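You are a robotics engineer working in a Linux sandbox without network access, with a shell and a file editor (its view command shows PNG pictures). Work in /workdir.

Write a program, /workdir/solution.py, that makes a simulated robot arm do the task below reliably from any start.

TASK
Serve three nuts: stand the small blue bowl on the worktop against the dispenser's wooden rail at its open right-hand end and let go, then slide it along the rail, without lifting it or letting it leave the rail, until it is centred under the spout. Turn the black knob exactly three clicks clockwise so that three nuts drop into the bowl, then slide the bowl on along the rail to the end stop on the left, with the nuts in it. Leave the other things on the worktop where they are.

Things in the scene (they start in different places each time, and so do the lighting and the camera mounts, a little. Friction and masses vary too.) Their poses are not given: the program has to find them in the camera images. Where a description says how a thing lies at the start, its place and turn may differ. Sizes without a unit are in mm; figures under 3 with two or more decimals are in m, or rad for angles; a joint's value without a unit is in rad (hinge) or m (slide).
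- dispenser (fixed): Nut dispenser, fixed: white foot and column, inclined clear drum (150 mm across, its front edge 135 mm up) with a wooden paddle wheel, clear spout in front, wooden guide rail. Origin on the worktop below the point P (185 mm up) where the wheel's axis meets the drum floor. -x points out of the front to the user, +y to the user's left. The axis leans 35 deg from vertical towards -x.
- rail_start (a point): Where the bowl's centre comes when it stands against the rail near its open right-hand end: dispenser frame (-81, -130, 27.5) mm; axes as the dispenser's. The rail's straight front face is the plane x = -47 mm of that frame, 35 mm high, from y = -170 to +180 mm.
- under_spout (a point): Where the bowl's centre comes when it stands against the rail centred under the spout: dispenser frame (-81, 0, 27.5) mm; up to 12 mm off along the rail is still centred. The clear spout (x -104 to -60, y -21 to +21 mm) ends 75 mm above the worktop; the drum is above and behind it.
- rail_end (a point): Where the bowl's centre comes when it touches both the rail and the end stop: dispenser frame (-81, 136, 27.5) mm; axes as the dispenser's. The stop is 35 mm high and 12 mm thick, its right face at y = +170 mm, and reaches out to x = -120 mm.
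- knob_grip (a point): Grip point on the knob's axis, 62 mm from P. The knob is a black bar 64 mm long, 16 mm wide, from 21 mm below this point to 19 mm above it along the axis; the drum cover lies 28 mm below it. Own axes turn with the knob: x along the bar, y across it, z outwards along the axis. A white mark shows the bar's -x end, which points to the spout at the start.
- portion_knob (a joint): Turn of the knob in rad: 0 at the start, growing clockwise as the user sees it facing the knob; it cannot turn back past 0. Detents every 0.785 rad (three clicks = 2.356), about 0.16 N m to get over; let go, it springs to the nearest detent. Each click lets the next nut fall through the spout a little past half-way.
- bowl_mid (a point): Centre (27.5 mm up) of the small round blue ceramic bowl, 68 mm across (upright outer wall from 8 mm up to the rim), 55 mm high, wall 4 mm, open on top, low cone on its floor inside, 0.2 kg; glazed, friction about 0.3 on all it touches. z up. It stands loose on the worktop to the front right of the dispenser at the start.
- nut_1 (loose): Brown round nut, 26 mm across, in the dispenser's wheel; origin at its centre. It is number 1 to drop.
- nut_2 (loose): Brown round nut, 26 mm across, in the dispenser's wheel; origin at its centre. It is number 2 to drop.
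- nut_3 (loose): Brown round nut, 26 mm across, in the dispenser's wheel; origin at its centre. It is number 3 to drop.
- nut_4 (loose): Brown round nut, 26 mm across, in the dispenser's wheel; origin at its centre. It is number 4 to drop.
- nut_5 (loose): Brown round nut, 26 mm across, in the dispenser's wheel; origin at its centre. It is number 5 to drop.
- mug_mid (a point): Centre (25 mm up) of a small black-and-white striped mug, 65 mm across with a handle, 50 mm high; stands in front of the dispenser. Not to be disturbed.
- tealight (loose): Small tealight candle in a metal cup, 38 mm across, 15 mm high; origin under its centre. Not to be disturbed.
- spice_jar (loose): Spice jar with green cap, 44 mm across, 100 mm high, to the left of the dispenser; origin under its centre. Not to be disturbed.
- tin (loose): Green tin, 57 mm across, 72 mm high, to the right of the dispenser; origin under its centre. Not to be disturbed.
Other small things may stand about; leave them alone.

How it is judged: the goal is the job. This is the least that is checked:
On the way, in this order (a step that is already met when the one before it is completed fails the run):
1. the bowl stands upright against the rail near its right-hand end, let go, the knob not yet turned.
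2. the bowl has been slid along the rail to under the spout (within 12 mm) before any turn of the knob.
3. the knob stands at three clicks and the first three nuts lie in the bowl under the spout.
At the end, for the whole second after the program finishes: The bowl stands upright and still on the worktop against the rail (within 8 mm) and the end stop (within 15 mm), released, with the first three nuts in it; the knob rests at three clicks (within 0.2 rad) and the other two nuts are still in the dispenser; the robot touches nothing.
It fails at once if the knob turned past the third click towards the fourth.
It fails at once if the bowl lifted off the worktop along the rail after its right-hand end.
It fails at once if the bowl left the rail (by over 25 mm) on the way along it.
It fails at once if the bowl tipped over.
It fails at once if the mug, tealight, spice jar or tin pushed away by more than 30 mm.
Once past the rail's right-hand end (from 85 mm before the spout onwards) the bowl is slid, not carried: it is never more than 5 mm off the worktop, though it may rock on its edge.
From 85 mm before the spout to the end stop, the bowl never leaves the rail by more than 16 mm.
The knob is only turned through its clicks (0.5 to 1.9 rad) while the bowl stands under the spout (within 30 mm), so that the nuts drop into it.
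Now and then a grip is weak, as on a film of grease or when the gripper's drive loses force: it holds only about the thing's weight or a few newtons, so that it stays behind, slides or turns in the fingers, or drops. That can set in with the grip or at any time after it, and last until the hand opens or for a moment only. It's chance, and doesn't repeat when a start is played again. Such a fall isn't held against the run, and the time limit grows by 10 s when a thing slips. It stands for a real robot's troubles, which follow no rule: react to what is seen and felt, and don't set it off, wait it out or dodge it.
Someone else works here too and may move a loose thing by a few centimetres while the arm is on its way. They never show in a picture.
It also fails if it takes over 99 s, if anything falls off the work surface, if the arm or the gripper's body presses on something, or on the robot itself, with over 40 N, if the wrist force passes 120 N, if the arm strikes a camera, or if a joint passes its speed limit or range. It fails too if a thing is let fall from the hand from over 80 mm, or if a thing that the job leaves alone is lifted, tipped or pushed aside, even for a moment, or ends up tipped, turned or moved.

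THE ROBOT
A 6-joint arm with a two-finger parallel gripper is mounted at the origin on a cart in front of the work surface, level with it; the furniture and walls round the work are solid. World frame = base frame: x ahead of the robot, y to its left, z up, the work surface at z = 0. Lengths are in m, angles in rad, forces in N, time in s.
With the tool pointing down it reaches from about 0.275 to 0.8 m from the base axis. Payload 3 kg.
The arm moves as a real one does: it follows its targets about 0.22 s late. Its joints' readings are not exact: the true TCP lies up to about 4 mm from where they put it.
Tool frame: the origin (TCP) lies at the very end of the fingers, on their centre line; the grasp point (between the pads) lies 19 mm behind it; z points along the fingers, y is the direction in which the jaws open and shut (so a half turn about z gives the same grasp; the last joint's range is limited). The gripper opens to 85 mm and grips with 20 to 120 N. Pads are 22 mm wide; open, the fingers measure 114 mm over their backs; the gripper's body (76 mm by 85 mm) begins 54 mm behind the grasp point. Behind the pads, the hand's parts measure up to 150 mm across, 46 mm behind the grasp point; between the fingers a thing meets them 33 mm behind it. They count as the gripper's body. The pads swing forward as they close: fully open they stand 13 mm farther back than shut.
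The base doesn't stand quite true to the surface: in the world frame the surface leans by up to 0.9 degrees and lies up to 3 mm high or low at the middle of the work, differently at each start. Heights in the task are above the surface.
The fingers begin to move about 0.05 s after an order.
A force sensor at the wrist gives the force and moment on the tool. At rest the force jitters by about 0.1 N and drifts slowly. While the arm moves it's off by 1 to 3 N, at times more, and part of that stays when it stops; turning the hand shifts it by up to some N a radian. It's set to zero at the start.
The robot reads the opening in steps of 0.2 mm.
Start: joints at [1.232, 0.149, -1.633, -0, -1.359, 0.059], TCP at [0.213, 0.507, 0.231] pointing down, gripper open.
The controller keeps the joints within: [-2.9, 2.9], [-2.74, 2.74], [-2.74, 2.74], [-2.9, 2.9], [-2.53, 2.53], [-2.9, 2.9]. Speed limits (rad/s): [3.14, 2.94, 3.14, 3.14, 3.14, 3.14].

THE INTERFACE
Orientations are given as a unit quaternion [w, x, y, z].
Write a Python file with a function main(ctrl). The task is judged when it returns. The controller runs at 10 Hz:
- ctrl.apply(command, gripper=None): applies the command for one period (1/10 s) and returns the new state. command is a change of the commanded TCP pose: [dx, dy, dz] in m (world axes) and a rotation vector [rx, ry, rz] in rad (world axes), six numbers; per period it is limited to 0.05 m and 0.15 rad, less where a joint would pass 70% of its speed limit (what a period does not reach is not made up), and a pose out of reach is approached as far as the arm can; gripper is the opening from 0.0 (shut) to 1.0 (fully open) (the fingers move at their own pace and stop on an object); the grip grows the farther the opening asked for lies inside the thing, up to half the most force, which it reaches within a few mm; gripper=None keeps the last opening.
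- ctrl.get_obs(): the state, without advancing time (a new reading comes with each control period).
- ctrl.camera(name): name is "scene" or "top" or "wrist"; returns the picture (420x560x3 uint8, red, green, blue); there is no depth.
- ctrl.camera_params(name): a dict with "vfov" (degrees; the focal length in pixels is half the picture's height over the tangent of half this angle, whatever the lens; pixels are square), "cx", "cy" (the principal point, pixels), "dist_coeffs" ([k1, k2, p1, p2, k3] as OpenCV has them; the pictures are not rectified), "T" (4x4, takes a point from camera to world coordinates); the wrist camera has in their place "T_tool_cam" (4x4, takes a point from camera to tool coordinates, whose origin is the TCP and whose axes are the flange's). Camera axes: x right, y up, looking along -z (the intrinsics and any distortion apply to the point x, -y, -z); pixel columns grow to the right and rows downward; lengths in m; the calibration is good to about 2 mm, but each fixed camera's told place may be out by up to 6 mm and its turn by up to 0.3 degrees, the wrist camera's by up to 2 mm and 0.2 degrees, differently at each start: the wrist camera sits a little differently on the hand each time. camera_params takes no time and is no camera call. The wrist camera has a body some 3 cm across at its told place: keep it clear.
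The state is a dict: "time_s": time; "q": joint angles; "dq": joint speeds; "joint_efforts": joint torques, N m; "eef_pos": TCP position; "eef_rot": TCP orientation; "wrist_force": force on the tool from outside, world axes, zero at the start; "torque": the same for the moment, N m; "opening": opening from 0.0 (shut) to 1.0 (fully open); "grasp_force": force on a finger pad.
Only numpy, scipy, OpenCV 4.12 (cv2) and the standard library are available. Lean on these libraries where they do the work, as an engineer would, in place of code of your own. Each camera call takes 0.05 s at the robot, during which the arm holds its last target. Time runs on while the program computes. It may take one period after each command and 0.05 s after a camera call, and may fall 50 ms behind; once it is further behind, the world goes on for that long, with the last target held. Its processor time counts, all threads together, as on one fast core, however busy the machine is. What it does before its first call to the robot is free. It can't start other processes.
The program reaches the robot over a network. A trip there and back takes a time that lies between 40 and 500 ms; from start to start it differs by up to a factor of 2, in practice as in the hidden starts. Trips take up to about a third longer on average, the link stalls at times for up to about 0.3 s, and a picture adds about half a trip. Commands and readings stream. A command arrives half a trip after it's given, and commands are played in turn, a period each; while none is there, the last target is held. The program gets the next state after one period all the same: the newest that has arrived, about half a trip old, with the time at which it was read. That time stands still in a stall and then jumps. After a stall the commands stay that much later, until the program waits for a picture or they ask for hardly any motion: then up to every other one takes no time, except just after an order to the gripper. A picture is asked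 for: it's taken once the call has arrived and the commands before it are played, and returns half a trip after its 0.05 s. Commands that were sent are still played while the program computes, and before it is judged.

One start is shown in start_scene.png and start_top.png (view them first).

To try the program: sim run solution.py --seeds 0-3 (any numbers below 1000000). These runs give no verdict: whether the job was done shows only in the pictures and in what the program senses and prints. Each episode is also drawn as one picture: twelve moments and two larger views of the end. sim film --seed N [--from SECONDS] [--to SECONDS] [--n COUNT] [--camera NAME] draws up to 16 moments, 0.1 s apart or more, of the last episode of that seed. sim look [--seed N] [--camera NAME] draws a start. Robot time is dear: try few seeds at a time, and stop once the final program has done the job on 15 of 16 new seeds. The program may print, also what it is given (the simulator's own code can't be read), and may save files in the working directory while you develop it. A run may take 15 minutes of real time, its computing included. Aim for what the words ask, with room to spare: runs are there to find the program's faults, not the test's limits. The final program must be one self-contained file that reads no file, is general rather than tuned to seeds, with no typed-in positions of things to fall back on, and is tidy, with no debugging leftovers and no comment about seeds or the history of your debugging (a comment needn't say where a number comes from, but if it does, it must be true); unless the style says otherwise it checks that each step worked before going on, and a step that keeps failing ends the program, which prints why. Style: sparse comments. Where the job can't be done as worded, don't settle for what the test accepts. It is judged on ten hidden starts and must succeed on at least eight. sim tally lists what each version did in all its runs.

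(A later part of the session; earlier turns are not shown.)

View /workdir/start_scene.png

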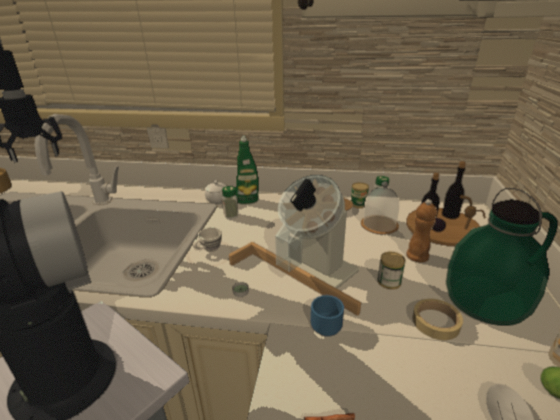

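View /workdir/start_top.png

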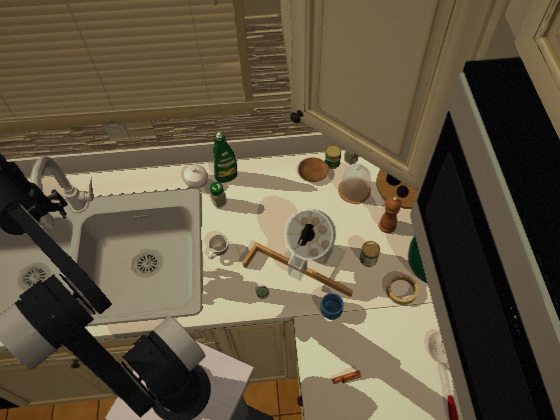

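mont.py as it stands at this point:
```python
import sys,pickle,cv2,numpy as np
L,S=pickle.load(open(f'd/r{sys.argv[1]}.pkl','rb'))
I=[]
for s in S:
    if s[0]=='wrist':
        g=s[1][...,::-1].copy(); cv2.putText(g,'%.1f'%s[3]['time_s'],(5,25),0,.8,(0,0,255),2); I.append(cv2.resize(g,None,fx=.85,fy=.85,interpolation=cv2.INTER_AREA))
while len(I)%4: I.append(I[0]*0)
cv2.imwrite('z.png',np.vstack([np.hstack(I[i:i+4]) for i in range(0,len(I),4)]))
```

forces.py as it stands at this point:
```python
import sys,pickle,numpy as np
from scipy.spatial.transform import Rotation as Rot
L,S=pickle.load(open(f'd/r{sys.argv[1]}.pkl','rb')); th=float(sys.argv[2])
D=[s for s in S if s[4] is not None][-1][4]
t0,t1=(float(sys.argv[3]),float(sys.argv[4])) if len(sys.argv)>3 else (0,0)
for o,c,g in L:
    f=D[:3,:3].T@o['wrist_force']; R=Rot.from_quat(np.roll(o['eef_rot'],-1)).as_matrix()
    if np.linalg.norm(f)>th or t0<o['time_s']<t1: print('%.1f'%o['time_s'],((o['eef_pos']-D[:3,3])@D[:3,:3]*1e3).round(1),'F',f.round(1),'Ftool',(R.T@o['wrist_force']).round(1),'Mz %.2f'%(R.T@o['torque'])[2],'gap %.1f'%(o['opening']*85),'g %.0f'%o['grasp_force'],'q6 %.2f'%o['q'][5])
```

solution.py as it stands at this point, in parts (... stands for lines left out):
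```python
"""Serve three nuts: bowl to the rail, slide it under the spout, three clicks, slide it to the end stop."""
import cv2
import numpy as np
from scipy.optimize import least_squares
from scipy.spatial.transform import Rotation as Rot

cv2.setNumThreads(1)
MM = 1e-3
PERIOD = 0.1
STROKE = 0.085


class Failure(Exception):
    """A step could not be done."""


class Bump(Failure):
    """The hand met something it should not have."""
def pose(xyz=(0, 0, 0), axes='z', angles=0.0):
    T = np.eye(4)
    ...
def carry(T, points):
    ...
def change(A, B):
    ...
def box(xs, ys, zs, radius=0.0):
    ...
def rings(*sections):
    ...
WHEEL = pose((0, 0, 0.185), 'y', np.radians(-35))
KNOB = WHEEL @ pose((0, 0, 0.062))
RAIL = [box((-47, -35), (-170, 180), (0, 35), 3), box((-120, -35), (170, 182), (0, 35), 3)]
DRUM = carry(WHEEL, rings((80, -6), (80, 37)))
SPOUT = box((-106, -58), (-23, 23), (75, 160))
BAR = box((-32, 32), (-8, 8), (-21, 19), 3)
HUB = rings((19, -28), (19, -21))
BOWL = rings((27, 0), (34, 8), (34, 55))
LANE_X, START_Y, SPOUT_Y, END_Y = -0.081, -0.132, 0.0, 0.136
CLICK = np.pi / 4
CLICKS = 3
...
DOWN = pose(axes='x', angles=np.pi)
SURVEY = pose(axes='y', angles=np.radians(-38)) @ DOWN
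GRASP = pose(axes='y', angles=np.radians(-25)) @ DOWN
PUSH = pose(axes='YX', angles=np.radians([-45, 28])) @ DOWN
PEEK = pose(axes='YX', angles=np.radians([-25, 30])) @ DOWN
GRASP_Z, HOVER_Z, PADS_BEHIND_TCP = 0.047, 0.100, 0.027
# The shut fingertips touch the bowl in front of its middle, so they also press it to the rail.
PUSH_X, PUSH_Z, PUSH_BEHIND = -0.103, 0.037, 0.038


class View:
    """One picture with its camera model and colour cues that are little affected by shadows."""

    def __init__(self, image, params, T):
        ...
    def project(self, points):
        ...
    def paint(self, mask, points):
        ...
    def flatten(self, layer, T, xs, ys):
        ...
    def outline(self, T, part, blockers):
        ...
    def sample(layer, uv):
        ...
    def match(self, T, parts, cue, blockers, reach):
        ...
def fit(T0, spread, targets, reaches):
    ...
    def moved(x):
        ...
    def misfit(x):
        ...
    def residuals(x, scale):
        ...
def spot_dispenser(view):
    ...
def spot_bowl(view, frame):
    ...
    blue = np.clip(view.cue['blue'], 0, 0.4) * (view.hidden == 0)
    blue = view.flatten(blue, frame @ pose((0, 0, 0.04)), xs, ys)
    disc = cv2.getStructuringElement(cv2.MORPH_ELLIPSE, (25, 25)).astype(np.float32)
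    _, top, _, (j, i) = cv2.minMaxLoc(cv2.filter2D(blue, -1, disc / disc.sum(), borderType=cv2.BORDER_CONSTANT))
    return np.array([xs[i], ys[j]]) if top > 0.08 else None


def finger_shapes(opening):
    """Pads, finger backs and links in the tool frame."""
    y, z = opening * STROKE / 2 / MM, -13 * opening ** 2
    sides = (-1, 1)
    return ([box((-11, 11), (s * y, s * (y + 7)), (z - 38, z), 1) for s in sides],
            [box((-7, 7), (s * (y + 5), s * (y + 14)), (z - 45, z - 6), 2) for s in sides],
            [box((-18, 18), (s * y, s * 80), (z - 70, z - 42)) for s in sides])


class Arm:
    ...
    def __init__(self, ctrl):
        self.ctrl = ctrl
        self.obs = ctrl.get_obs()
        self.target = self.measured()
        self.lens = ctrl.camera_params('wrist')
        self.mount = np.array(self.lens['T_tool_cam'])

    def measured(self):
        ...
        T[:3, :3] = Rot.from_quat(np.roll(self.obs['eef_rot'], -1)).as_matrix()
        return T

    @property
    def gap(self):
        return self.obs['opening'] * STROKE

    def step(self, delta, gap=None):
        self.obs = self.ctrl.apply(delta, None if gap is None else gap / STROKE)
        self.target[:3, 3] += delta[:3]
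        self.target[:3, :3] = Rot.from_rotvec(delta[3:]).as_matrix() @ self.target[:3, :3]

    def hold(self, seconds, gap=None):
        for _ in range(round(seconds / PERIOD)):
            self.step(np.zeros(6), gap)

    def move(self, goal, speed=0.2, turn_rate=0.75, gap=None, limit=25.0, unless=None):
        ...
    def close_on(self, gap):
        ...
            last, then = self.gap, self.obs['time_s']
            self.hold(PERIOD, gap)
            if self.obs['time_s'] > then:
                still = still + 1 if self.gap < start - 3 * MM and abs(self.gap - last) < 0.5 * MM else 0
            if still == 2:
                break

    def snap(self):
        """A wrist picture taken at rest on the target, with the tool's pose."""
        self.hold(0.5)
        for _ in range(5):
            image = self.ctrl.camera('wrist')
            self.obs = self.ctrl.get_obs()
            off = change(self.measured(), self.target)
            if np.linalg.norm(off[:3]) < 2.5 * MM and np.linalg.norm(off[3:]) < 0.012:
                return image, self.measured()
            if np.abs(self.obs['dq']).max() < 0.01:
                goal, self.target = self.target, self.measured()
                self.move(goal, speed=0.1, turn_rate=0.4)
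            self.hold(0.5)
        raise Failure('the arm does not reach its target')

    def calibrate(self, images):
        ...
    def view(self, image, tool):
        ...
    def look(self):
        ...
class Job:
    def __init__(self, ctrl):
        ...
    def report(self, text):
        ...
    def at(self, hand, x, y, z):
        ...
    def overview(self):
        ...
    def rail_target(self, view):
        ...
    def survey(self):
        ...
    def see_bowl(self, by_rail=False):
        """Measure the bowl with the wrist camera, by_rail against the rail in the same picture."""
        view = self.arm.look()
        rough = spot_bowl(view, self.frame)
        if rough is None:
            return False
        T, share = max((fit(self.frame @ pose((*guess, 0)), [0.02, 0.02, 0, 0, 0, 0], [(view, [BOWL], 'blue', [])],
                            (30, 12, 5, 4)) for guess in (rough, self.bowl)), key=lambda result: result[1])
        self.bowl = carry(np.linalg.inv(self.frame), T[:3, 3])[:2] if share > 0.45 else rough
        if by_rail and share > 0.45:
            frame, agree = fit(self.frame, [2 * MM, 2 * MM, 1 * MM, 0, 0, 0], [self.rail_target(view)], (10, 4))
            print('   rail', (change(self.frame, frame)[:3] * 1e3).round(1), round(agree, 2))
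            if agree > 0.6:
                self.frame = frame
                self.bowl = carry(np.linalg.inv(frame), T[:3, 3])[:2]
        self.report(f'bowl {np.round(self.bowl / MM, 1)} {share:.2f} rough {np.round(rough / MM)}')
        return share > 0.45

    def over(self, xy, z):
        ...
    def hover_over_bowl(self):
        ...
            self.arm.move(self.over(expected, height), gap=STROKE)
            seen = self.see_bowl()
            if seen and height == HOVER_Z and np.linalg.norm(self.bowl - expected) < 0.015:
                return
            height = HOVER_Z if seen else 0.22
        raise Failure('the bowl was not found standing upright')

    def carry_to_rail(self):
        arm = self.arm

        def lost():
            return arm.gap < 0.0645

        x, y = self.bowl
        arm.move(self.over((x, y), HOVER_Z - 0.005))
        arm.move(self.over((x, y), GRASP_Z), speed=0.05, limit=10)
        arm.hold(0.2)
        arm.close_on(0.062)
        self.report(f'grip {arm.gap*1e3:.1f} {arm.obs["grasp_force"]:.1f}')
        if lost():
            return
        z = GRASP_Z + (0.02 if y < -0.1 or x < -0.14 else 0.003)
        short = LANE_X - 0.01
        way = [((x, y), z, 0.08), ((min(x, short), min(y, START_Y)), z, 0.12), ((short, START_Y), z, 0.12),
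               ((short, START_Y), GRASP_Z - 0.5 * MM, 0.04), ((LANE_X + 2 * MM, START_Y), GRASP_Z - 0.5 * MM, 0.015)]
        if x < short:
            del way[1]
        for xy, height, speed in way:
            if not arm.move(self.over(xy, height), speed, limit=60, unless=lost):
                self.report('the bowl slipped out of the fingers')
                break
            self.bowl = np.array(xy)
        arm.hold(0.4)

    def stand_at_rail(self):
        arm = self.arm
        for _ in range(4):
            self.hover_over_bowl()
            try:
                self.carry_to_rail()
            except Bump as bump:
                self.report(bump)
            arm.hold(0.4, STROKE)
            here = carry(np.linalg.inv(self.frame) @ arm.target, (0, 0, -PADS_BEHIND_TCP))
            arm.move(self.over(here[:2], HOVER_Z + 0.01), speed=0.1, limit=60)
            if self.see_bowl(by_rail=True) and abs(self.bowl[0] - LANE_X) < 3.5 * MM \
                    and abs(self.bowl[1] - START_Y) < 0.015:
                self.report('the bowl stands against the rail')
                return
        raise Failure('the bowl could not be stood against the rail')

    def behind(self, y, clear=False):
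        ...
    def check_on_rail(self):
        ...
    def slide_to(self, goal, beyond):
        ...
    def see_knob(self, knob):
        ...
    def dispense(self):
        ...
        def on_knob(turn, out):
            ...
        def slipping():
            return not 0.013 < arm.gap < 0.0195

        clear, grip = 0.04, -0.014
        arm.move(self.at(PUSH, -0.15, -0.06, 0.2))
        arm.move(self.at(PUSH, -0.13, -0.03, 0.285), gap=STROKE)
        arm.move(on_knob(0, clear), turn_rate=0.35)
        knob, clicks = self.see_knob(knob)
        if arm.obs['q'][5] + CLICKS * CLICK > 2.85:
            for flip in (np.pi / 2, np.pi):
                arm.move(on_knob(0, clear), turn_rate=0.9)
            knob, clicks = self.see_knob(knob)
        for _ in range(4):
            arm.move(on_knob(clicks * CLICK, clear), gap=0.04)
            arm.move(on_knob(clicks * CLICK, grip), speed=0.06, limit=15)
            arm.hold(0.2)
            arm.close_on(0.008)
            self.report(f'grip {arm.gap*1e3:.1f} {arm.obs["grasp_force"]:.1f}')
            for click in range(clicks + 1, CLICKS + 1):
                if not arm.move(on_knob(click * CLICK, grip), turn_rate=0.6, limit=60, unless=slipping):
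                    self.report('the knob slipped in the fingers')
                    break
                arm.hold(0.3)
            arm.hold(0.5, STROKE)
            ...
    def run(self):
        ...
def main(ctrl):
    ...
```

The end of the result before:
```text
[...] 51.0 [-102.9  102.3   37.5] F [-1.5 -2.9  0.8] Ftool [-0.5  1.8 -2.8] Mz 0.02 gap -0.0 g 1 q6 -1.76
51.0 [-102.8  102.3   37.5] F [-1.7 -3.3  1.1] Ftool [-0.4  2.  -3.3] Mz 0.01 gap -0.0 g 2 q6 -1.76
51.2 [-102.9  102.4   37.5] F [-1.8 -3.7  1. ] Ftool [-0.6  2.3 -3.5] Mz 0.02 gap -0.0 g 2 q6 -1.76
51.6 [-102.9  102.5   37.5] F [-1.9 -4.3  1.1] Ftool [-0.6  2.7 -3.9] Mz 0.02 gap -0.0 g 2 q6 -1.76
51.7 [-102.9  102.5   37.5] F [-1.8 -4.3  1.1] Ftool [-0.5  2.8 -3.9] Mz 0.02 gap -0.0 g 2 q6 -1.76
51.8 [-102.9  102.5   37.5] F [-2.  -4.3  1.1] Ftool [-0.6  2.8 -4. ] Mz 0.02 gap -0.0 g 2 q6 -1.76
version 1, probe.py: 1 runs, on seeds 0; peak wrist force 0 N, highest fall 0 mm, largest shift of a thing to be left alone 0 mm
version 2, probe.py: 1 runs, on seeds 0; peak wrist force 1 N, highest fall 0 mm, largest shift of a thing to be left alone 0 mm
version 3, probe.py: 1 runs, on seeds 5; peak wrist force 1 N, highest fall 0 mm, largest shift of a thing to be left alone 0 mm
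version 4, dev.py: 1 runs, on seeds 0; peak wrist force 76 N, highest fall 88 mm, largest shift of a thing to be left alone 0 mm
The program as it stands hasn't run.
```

```bash
cd /workdir; python3 - <<'E'
s=open('solution.py').read()
s=s.replace("-0.103, 0.037, 0.038","-0.103, 0.040, 0.035")
s=s.replace('''        self.mount = np.array(self.lens['T_tool_cam'])
''','''        self.mount = np.array(self.lens['T_tool_cam'])
        self.unloaded = None
''')
s=s.replace('''    def step(self, delta, gap=None):
''','''    def step(self, delta, gap=None):
        if self.unloaded is not None:
            delta = delta + np.r_[GIVE * (self.obs['wrist_force'] - self.unloaded), 0, 0, 0]
''')
s=s.replace('''STROKE = 0.085
''','''STROKE = 0.085
GIVE = 1.5e-6  # m per N and period: slow enough to stay stable over the network's delay
''')
s=s.replace('''    def snap(self):''','''    @contextmanager
    def yielding(self):
        """Within this block the target gives way to forces on the hand."""
        self.unloaded = self.obs['wrist_force']
        try:
            yield
        finally:
            self.unloaded = None

    def snap(self):''')
s=s.replace('import cv2\n','from contextlib import contextmanager\n\nimport cv2\n',1)
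i=s.index("    def carry_to_rail");j=s.index("    def stand_at_rail")
s=s[:i]+'''    def carry_to_rail(self):
        """Grip lightly, so that the bowl gives in the fingers when it meets the worktop and the rail."""
        arm = self.arm

        def slipping():
            return arm.obs['grasp_force'] < 4

        x, y = self.bowl
        arm.move(self.over((x, y), HOVER_Z - 0.005))
        arm.move(self.over((x, y), GRASP_Z), speed=0.04, limit=10)
        arm.hold(0.2)
        arm.close_on(0.066)
        self.report(f'grip {arm.gap*1e3:.1f} {arm.obs["grasp_force"]:.1f}')
        if slipping():
            return
        down = GRASP_Z + 0.5 * MM
        up = GRASP_Z + (0.02 if y < -0.1 or x < -0.14 else 0.003)
        short = LANE_X - 0.008
        round_rail_end = [((short, y), up, 0.1)] if x > short else []
        for xy, z, speed in [((x, y), up, 0.05), *round_rail_end, ((short, START_Y), up, 0.1),
                             ((short, START_Y), down, 0.03), ((LANE_X + 1.2 * MM, START_Y), down, 0.012)]:
            if not arm.move(self.over(xy, z), speed, limit=60, unless=slipping):
                self.report('the bowl is slipping: setting it down')
                arm.move(self.over(self.between_pads(), down), speed=0.03, limit=60)
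                break
        arm.hold(0.3)

    def between_pads(self):
        return carry(np.linalg.inv(self.frame) @ self.arm.target, (0, 0, -PADS_BEHIND_TCP))[:2]

'''+s[j:]
s=s.replace('''            here = carry(np.linalg.inv(self.frame) @ arm.target, (0, 0, -PADS_BEHIND_TCP))
            arm.move(self.over(here[:2], HOVER_Z + 0.01), speed=0.1, limit=60)
''','''            self.bowl = self.between_pads()
            arm.move(self.over(self.bowl, HOVER_Z + 0.01), speed=0.1, limit=60)
''')
i=s.index("            arm.close_on(0.008)");j=s.index("            arm.hold(0.5, STROKE)")
s=s[:i]+'''            with arm.yielding():
                arm.close_on(0.013)
                self.report(f'grip {arm.gap*1e3:.1f} {arm.obs["grasp_force"]:.1f}')
                for click in range(clicks + 1, CLICKS + 1):
                    goal = on_knob(click * CLICK, grip)
                    goal[:3, 3] = arm.target[:3, 3]
                    if not arm.move(goal, turn_rate=0.55, limit=60, unless=slipping):
                        self.report('the knob is slipping: gripping it afresh')
                        break
                    arm.hold(0.4)
'''+s[j:]
s=s.replace("return not 0.013 < arm.gap < 0.0195","return not 0.014 < arm.gap < 0.0195")
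s=s.replace('''def finger_shapes''','''def count_nuts(view, bowl):
    """Number of nut-sized brown discs seen through the mouth of the bowl at pose `bowl`."""
    mouth = view.paint(np.zeros_like(view.hidden), carry(bowl, rings((28, 55)))) * (view.hidden == 0)
    votes = np.float32(np.where(view.cue['brown'] > 0.1, 1, -1) * mouth)
    radius = view.K[0, 0] * 0.013 / carry(view.to_cam @ bowl, (0, 0, 0.02))[2]
    disc = cv2.getStructuringElement(cv2.MORPH_ELLIPSE, (2 * round(radius) - 1,) * 2).astype(np.float32)
    scores = []
    for count in range(6):
        _, top, _, centre = cv2.minMaxLoc(cv2.filter2D(votes, -1, disc / disc.sum()))
        scores.append(round(top, 2))
        if top < 0.12:
            break
        cv2.circle(votes, centre, round(1.15 * radius), 0, -1)
    print('   nuts', scores)
    return count


def finger_shapes''')
s=s.replace('''        self.report(f'bowl {np.round''','''        if by_rail: count_nuts(view, T)
        self.report(f'bowl {np.round''')
open('solution.py','w').write(s)
E
cat solution.py logger.txt > dev.py; sim run dev.py --seeds 6-6; sim run dev.py --seeds 27-27; python3 mont.py 1; cp z.png z1.png; python3 mont.py 2; python3 forces.py 1 12 | cut -c1-120 | awk 'NR%3==0'; sim tally | tail -2
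```

View /workdir/z1.png

View /workdir/z.png

```text
seed 6: ran (28.52 s, 0.41 s of it while the program computed)
  peaks (forces smoothed over 0.04 s; joint_speed as a share of its limit): {'wrist_N': 3.25, 'joint_speed': 0.36}
  printed:
    calib [ 0.   1.1 -1.8] 0.8
      5.5 s  dispenser at [ 6.019e+02 -6.300e+01 -5.000e-01] mm 0.98 [ 0.13  0.59 -1.82]
      7.5 s  bowl [-120.5  -97.9] 1.00 rough [-122. -100.]
      9.8 s  grip 66.0 3.6
       rail [0. 0. 0.] 1.0
       nuts [0.0]
     11.5 s  bowl [-120.4  -98. ] 1.00 rough [-122. -100.]
     12.6 s  bowl [-120.7  -98. ] 1.00 rough [-122. -100.]
     15.1 s  grip 66.0 3.5
       rail [-0.   0.1 -0. ] 1.0
       nuts [0.0]
     16.8 s  bowl [-120.4  -97.9] 1.00 rough [-122. -100.]
     17.9 s  bowl [-121.4  -97.6] 1.00 rough [-122. -100.]
     20.1 s  grip 66.0 1.7
       rail [-0.  0. -0.] 1.0
       nuts [0.0]
     22.0 s  bowl [-120.5  -97.3] 1.00 rough [-122. -100.]
     23.0 s  bowl [-120.6  -97.5] 0.99 rough [-122. -100.]
     25.3 s  grip 66.0 0.5
       rail [ 0.  -0.1  0. ] 1.0
       nuts [0.0]
     27.1 s  bowl [-120.4  -97.4] 1.00 rough [-122. -100.]
    Stopped: the bowl could not be stood against the rail
    log 1
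seed 6 drawn, picture: /workdir/pics/film_5_6.png
1 run
seed 27: ran (58.05 s, 1.11 s of it while the program computed)
  peaks (forces smoothed over 0.04 s; joint_speed as a share of its limit): {'wrist_N': 77.79, 'joint_speed': 0.55}; upsets: ['bowl was moved 32 mm at 4.7 s']
  printed:
    calib [0.1 1.6 0.1] 0.76
      5.4 s  dispenser at [576.8 -33.9   0.8] mm 1.00 [ 0.38 -0.36 -2.93]
      7.5 s  bowl [-138.2 -120.8] 0.98 rough [-131. -124.]
      8.8 s  bowl [-138.7 -121. ] 0.96 rough [-140. -124.]
     11.2 s  grip 67.4 60.1
       rail [-0.5  0.6 -0.1] 1.0
       nuts [0.0]
     16.0 s  bowl [ -80.3 -132.3] 0.99 rough [ -83. -133.]
     16.0 s  the bowl stands against the rail
       rail [0.4 1.1 0.2] 1.0
       nuts [0.0]
     19.1 s  bowl [ -80.3 -132.1] 1.00 rough [ -74. -124.]
       rail [-0.2  1.4  0.5] 1.0
       nuts [0.0]
     24.1 s  bowl [-80.3 -10. ] 0.96 rough [-80.  -7.]
       rail [-0.1  0.2  0.1] 1.0
       nuts [0.0]
     25.9 s  bowl [-80.7   0.6] 0.89 rough [-80.   2.]
     26.9 s  the bowl stands under the spout
     30.9 s  knob 0 [np.float64(0.99), np.float64(0.24), np.float64(0.13), np.float64(0.15)] [ 0.1 -3.   0.1 -5.2  0.2  7.3]
     32.9 s  grip 15.2 61.4
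     40.5 s  knob 3 [np.float64(0.18), np.float64(0.1), np.float64(0.16), np.float64(0.97)] [-0.2 -0.  -0.2 -5.7  0.2  8. ]
     40.5 s  the knob stands at three clicks
       rail [ 0.2 -0.2 -0.1] 1.0
       nuts [1.0, 0.62, 0.6, 0.0]
     47.0 s  bowl [-80.8   0.9] 0.87 rough [-86.  -4.]
       rail [-0.1 -0.5 -0.1] 1.0
       nuts [0.85, 0.76, 0.09]
     52.1 s  bowl [-81.2 127.6] 1.00 rough [-77. 134.]
       rail [ 0.  -0.2  0. ] 1.0
       nuts [0.86, 0.78, 0.1]
     53.7 s  bowl [-81.3 134.7] 1.00 rough [-74. 143.]
       rail [-0.2 -0.7 -0.1] 1.0
       nuts [0.98, 0.92, 0.66, 0.0]
     56.6 s  bowl [-80.8 135.3] 1.00 rough [-80. 137.]
     56.6 s  the bowl stands at the end stop
    log 2
seed 27 drawn, picture: /workdir/pics/film_6_27.png
1 run
version 5, dev.py: 2 runs, on seeds 6,27; peak wrist force 78 N, highest fall 89 mm, largest shift of a thing to be left alone 0 mm
The program as it stands hasn't run.
```

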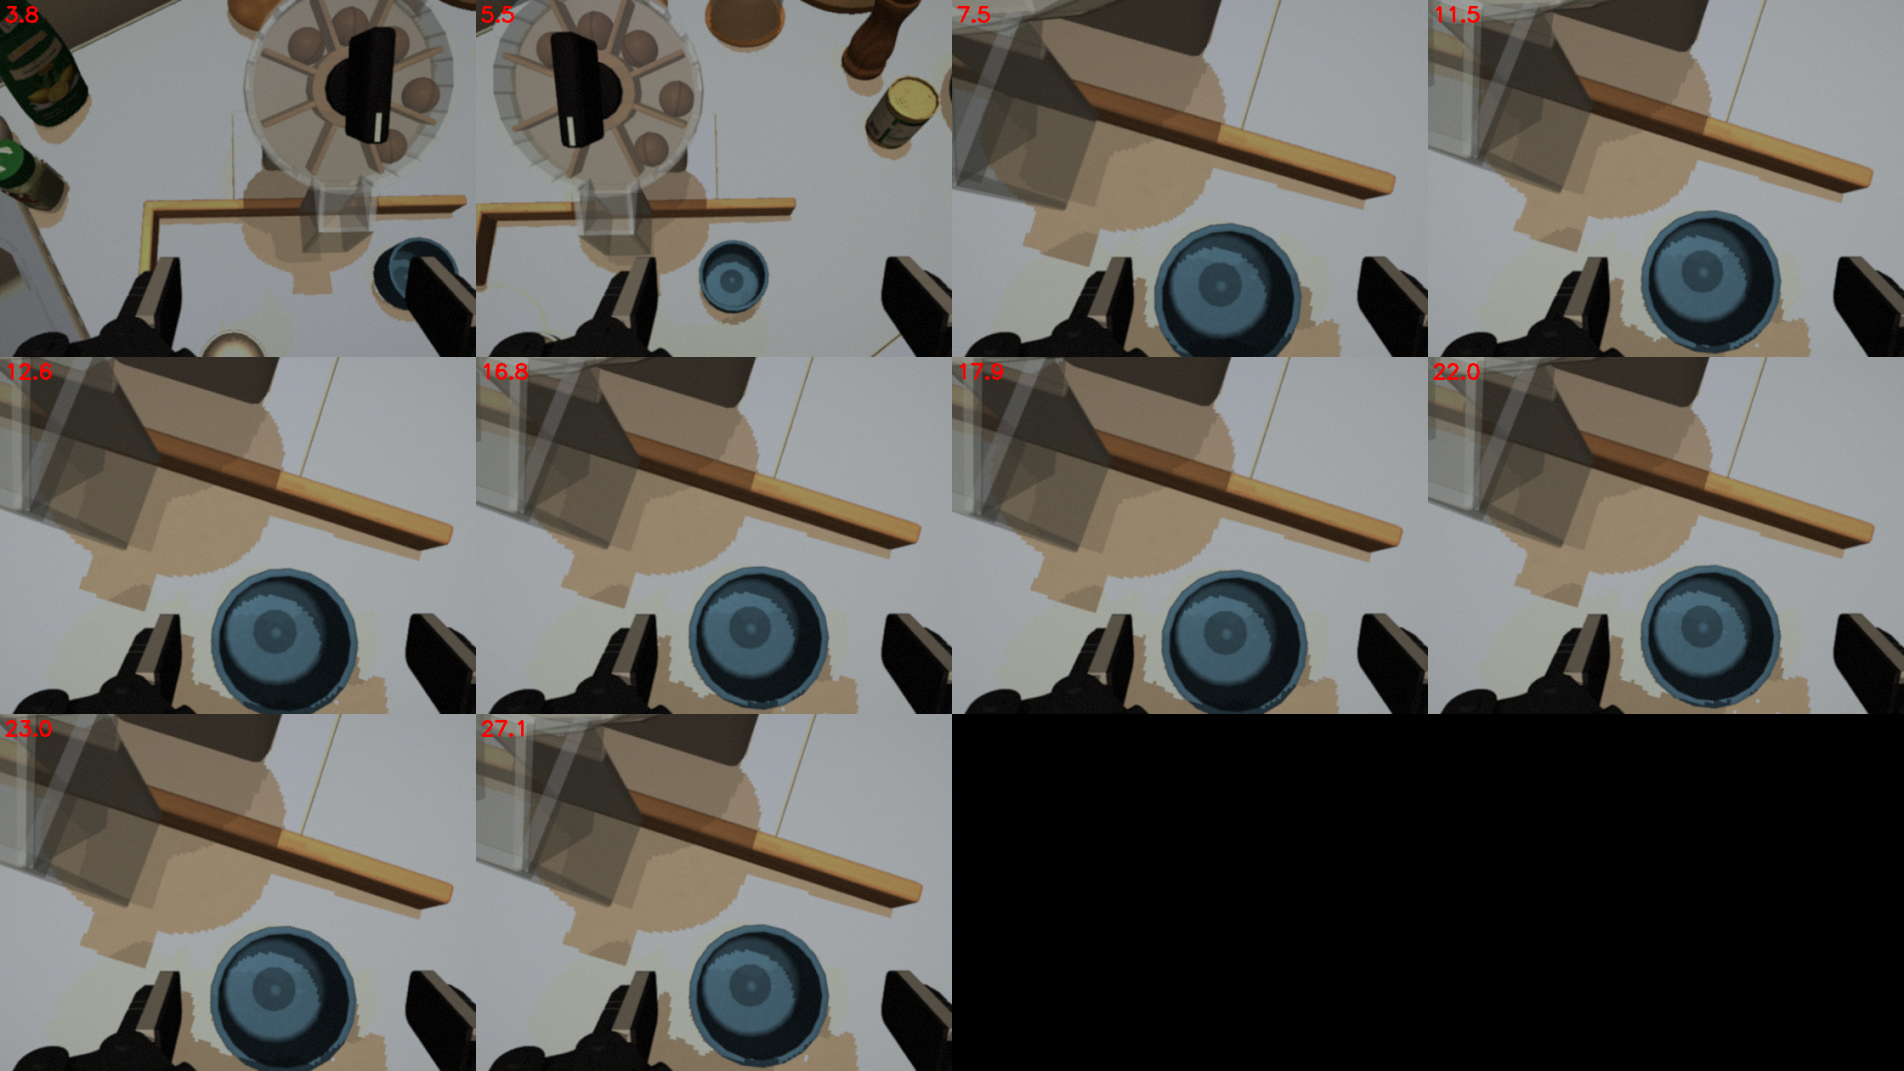

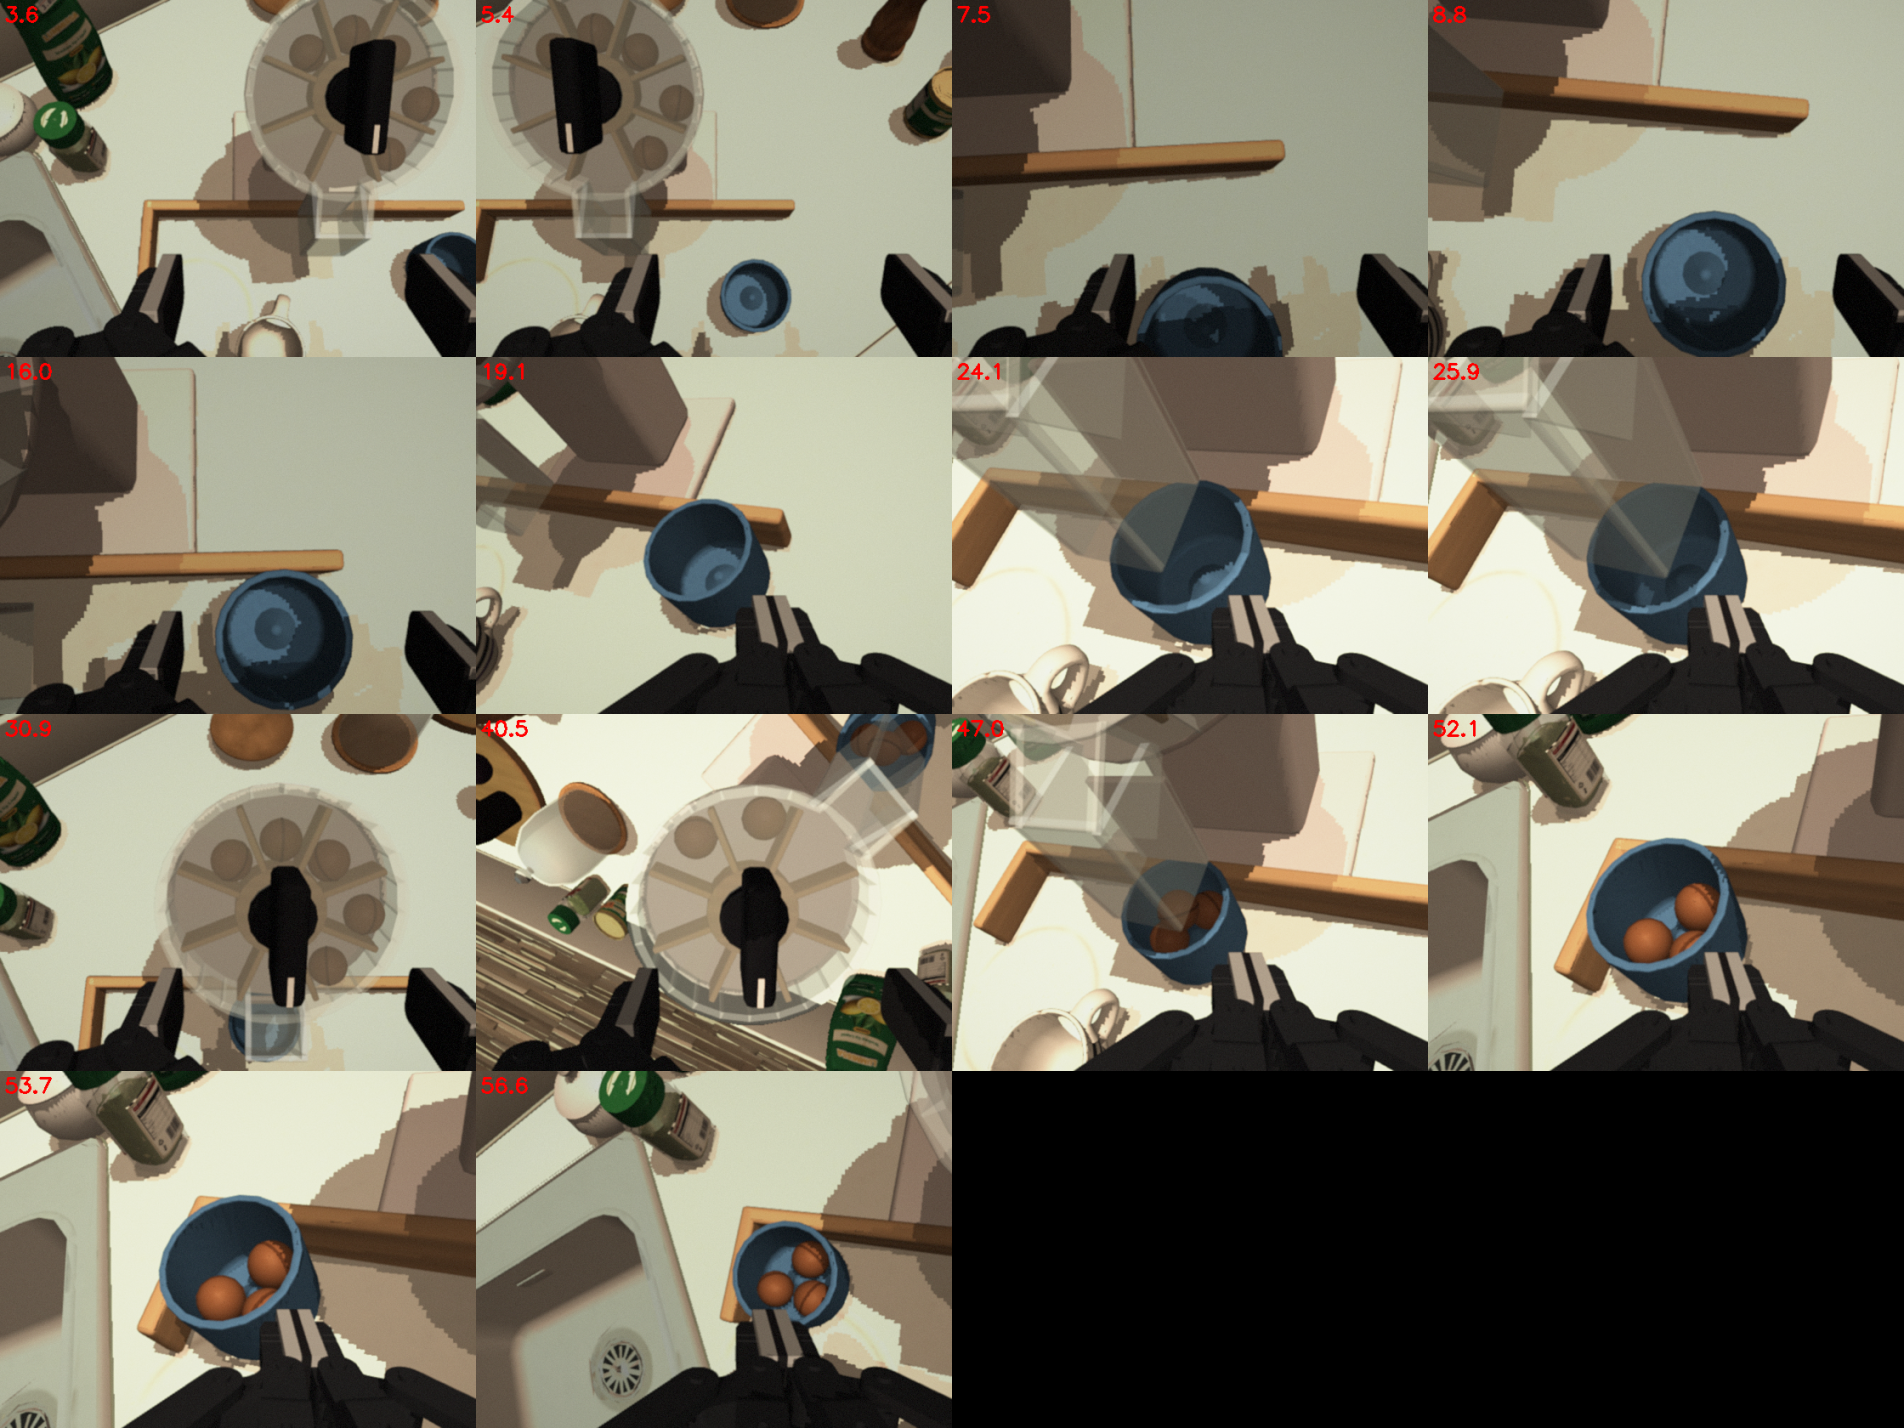

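```bash
cd /workdir; python3 forces.py 2 6 | cut -c1-120 | awk 'NR<16||NR%4==0'; python3 - <<'E'
s=open('solution.py').read()
s=s.replace("arm.close_on(0.066)","arm.close_on(0.06)")
open('solution.py','w').write(s)
s=s.replace('''        if slipping():
            return
        down''','''        g=arm.gap
        for d in np.arange(-1.2,1.3,.3):
            arm.hold(0.6,g+d*1e-3); print(round(d,1),round(arm.gap*1e3,1),round(arm.obs['grasp_force'],1),arm.obs['wrist_force'].round(1))
        raise Failure('test')
        down''')
open('dev.py','w').write(s+open('logger.txt').read())
E
sim run dev.py --seeds 24-24; sim run dev.py --seeds 34-34
```

```text
11.0 [-126.2 -122.3   23.1] F [-7.5  3.1 28.3] Ftool [  5.6  -3.8 -28.7] Mz 0.08 gap 67.4 g 60 q6 -0.75
11.1 [-126.1 -122.3   23.1] F [-7.8  2.5 28.5] Ftool [  5.3  -3.1 -29. ] Mz 0.07 gap 67.4 g 60 q6 -0.75
11.2 [-126.1 -122.3   23.1] F [-7.8  2.6 28.4] Ftool [  5.3  -3.2 -28.9] Mz 0.06 gap 67.4 g 60 q6 -0.75
11.3 [-126.2 -122.3   23.1] F [-7.7  2.4 28.4] Ftool [  5.3  -3.1 -28.9] Mz 0.06 gap 67.4 g 60 q6 -0.75
11.4 [-126.1 -122.3   23.1] F [-7.8  2.4 28.5] Ftool [  5.2  -3.1 -29. ] Mz 0.05 gap 67.4 g 60 q6 -0.75
11.5 [-126.1 -122.3   23.2] F [-8.   2.5 28.3] Ftool [  5.   -3.2 -28.9] Mz 0.06 gap 67.4 g 60 q6 -0.75
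11.6 [-126.1 -122.3   23.2] F [-7.5  2.3 27.2] Ftool [  5.   -3.  -27.7] Mz 0.02 gap 67.4 g 60 q6 -0.75
14.0 [ -70.  -134.2   23.3] F [-42.8   4.5  48. ] Ftool [-18.5  -3.6 -61.7] Mz -0.07 gap 67.2 g 74 q6 -0.48
14.1 [ -69.9 -134.1   23.3] F [-44.1   4.2  46.2] Ftool [-20.5  -3.2 -60.6] Mz -0.15 gap 67.2 g 74 q6 -0.48
14.2 [ -69.8 -134.    23.2] F [-53.6   4.5  57.8] Ftool [-24.2  -3.4 -75. ] Mz -0.16 gap 67.2 g 75 q6 -0.48
14.3 [ -69.6 -134.    22.9] F [-6.7 -1.3  0.3] Ftool [-5.9  1.4 -3.1] Mz 0.06 gap 68.6 g 14 q6 -0.48
32.8 [-27.4  -1.9 225.6] F [-17.3  -4.1  10.1] Ftool [ -8.3   4.1 -18.2] Mz -0.01 gap 15.2 g 61 q6 0.11
32.9 [-27.4  -1.9 225.6] F [-17.5  -1.7  10. ] Ftool [ -8.6   1.7 -18.2] Mz 0.01 gap 15.2 g 61 q6 0.11
32.9 [-27.4  -1.9 225.6] F [-17.5  -1.8   9.9] Ftool [ -8.6   1.8 -18.2] Mz 0.01 gap 15.2 g 61 q6 0.11
32.9 [-27.4  -1.9 225.6] F [-17.5  -1.8   9.9] Ftool [ -8.6   1.8 -18.2] Mz 0.01 gap 15.2 g 61 q6 0.11
33.2 [-27.4  -1.9 225.6] F [-17.4  -1.7   9.8] Ftool [ -8.6   1.7 -18. ] Mz 0.02 gap 15.2 g 61 q6 0.11
33.6 [-27.4  -2.  225.6] F [-17.5  -2.3   9.7] Ftool [ -8.7   2.6 -18. ] Mz -0.08 gap 15.2 g 61 q6 0.14
33.9 [-27.4  -2.  225.6] F [-18.1  -7.8  10.3] Ftool [ -6.9   9.7 -18.8] Mz -0.21 gap 15.2 g 61 q6 0.34
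34.4 [-27.5  -2.3 225.5] F [-20.   -8.7   9. ] Ftool [ -4.9  13.3 -18.9] Mz 0.10 gap 15.2 g 62 q6 0.66
34.8 [-27.5  -2.3 225.4] F [-14.3 -13.    2.2] Ftool [  1.3  16.7 -10. ] Mz -0.00 gap 15.2 g 63 q6 0.86
35.2 [-27.5  -2.3 225.5] F [-15.1 -13.4   1.9] Ftool [  1.6  17.4 -10.3] Mz -0.02 gap 15.2 g 63 q6 0.90
35.6 [-27.6  -2.4 225.4] F [-18.1  -9.2   2. ] Ftool [ -1.3  16.4 -12. ] Mz -0.19 gap 15.2 g 64 q6 1.01
36.0 [-27.7  -2.5 225.3] F [-20.4 -13.    2.9] Ftool [  6.2  18.9 -14.1] Mz -0.07 gap 15.2 g 64 q6 1.28
36.4 [-27.9  -2.5 225.2] F [-18.9 -12.4   0. ] Ftool [ 10.6  16.7 -10.9] Mz 0.09 gap 15.2 g 64 q6 1.56
36.8 [-27.9  -2.5 225.1] F [-19.7 -12.   -1. ] Ftool [ 11.9  16.7 -10.5] Mz -0.00 gap 15.2 g 65 q6 1.67
37.2 [-27.9  -2.5 225.1] F [-16.7 -11.9  -1.4] Ftool [12.1 14.3 -8.4] Mz -0.04 gap 15.2 g 65 q6 1.69
37.5 [-28.   -2.5 225. ] F [-16.9 -11.1  -1.3] Ftool [13.3 12.6 -8.6] Mz -0.20 gap 15.2 g 65 q6 1.83
38.0 [-28.2  -2.5 224.9] F [-19.3  -8.9  -0.7] Ftool [ 14.8  11.2 -10.5] Mz -0.02 gap 15.2 g 65 q6 2.10
38.4 [-28.3  -2.5 224.9] F [-20.3  -4.8  -1.8] Ftool [ 14.6  11.1 -10.1] Mz 0.10 gap 15.2 g 65 q6 2.33
38.7 [-28.3  -2.4 224.8] F [-18.4  -2.8  -2.2] Ftool [13.5  9.7 -8.7] Mz 0.00 gap 15.2 g 65 q6 2.45
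53.9 [-102.7  101.6   40.5] F [-3.5 -6.   2.7] Ftool [-0.6  3.2 -6.7] Mz 0.03 gap -0.0 g 3 q6 -1.76
seed 24: ran (18.38 s, 0.2 s of it while the program computed)
  peaks (forces smoothed over 0.04 s; joint_speed as a share of its limit): {'wrist_N': 31.5, 'joint_speed': 0.4}; upsets: ['bowl was moved 35 mm at 6.5 s']
  printed:
    calib [ 1.6 -1.   0.2] 0.82
      5.7 s  dispenser at [527.1 -71.2  -0.8] mm 1.00 [ 0.61 -0.4   0.41]
      7.9 s  bowl [-133.5 -238.9] 0.93 rough [-131. -241.]
      9.1 s  bowl [-133.  -238.1] 0.99 rough [-134. -241.]
     11.5 s  grip 66.7 63.1
    -1.2 66.7 63.1 [-7.4  2.2 30.8]
    -0.9 66.7 63.1 [-7.3  2.3 30.7]
    -0.6 66.7 63.1 [-7.4  2.3 30.6]
    -0.3 66.7 63.1 [-7.3  2.2 30.7]
    0.0 67.0 58.8 [-5.6  1.5 27.4]
    0.3 67.2 47.1 [-2.1  1.8 19.5]
    0.6 67.4 35.9 [ 1.6  0.  11.5]
    0.9 67.7 25.8 [ 1.8 -0.7  6.1]
    1.2 67.9 16.7 [ 0.9 -0.5  2.1]
    Stopped: test
    log 3
seed 24 drawn, picture: /workdir/pics/film_7_24.png
1 run
seed 34: ran (17.29 s, 0.16 s of it while the program computed)
  peaks (forces smoothed over 0.04 s; joint_speed as a share of its limit): {'wrist_N': 26.63, 'joint_speed': 0.33}
  printed:
    calib [-1.2 -0.3 -1. ] 0.85
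      5.6 s  dispenser at [558.9 -60.2  -4. ] mm 0.97 [0.11 0.2  2.72]
      8.0 s  bowl [ -53.9 -291.8] 0.94 rough [ -56. -295.]
     10.3 s  grip 67.0 67.3
    -1.2 67.0 67.3 [-5.9  2.1 25.8]
    -0.9 67.0 67.3 [-6.   2.1 25.8]
    -0.6 67.0 67.3 [-6.   2.1 25.7]
    -0.3 67.0 67.3 [-6.   2.2 25.8]
    0.0 67.2 61.0 [-3.2  1.1 21.4]
    0.3 67.4 49.4 [-0.3  1.5 14.7]
    0.6 67.7 38.3 [2.6 0.1 8.3]
    0.9 67.9 28.2 [ 2.1 -0.3  4.4]
    1.2 68.1 19.4 [ 0.   0.5 12. ]
    Stopped: test
    log 4
seed 34 drawn, picture: /workdir/pics/film_8_34.png
1 run
```

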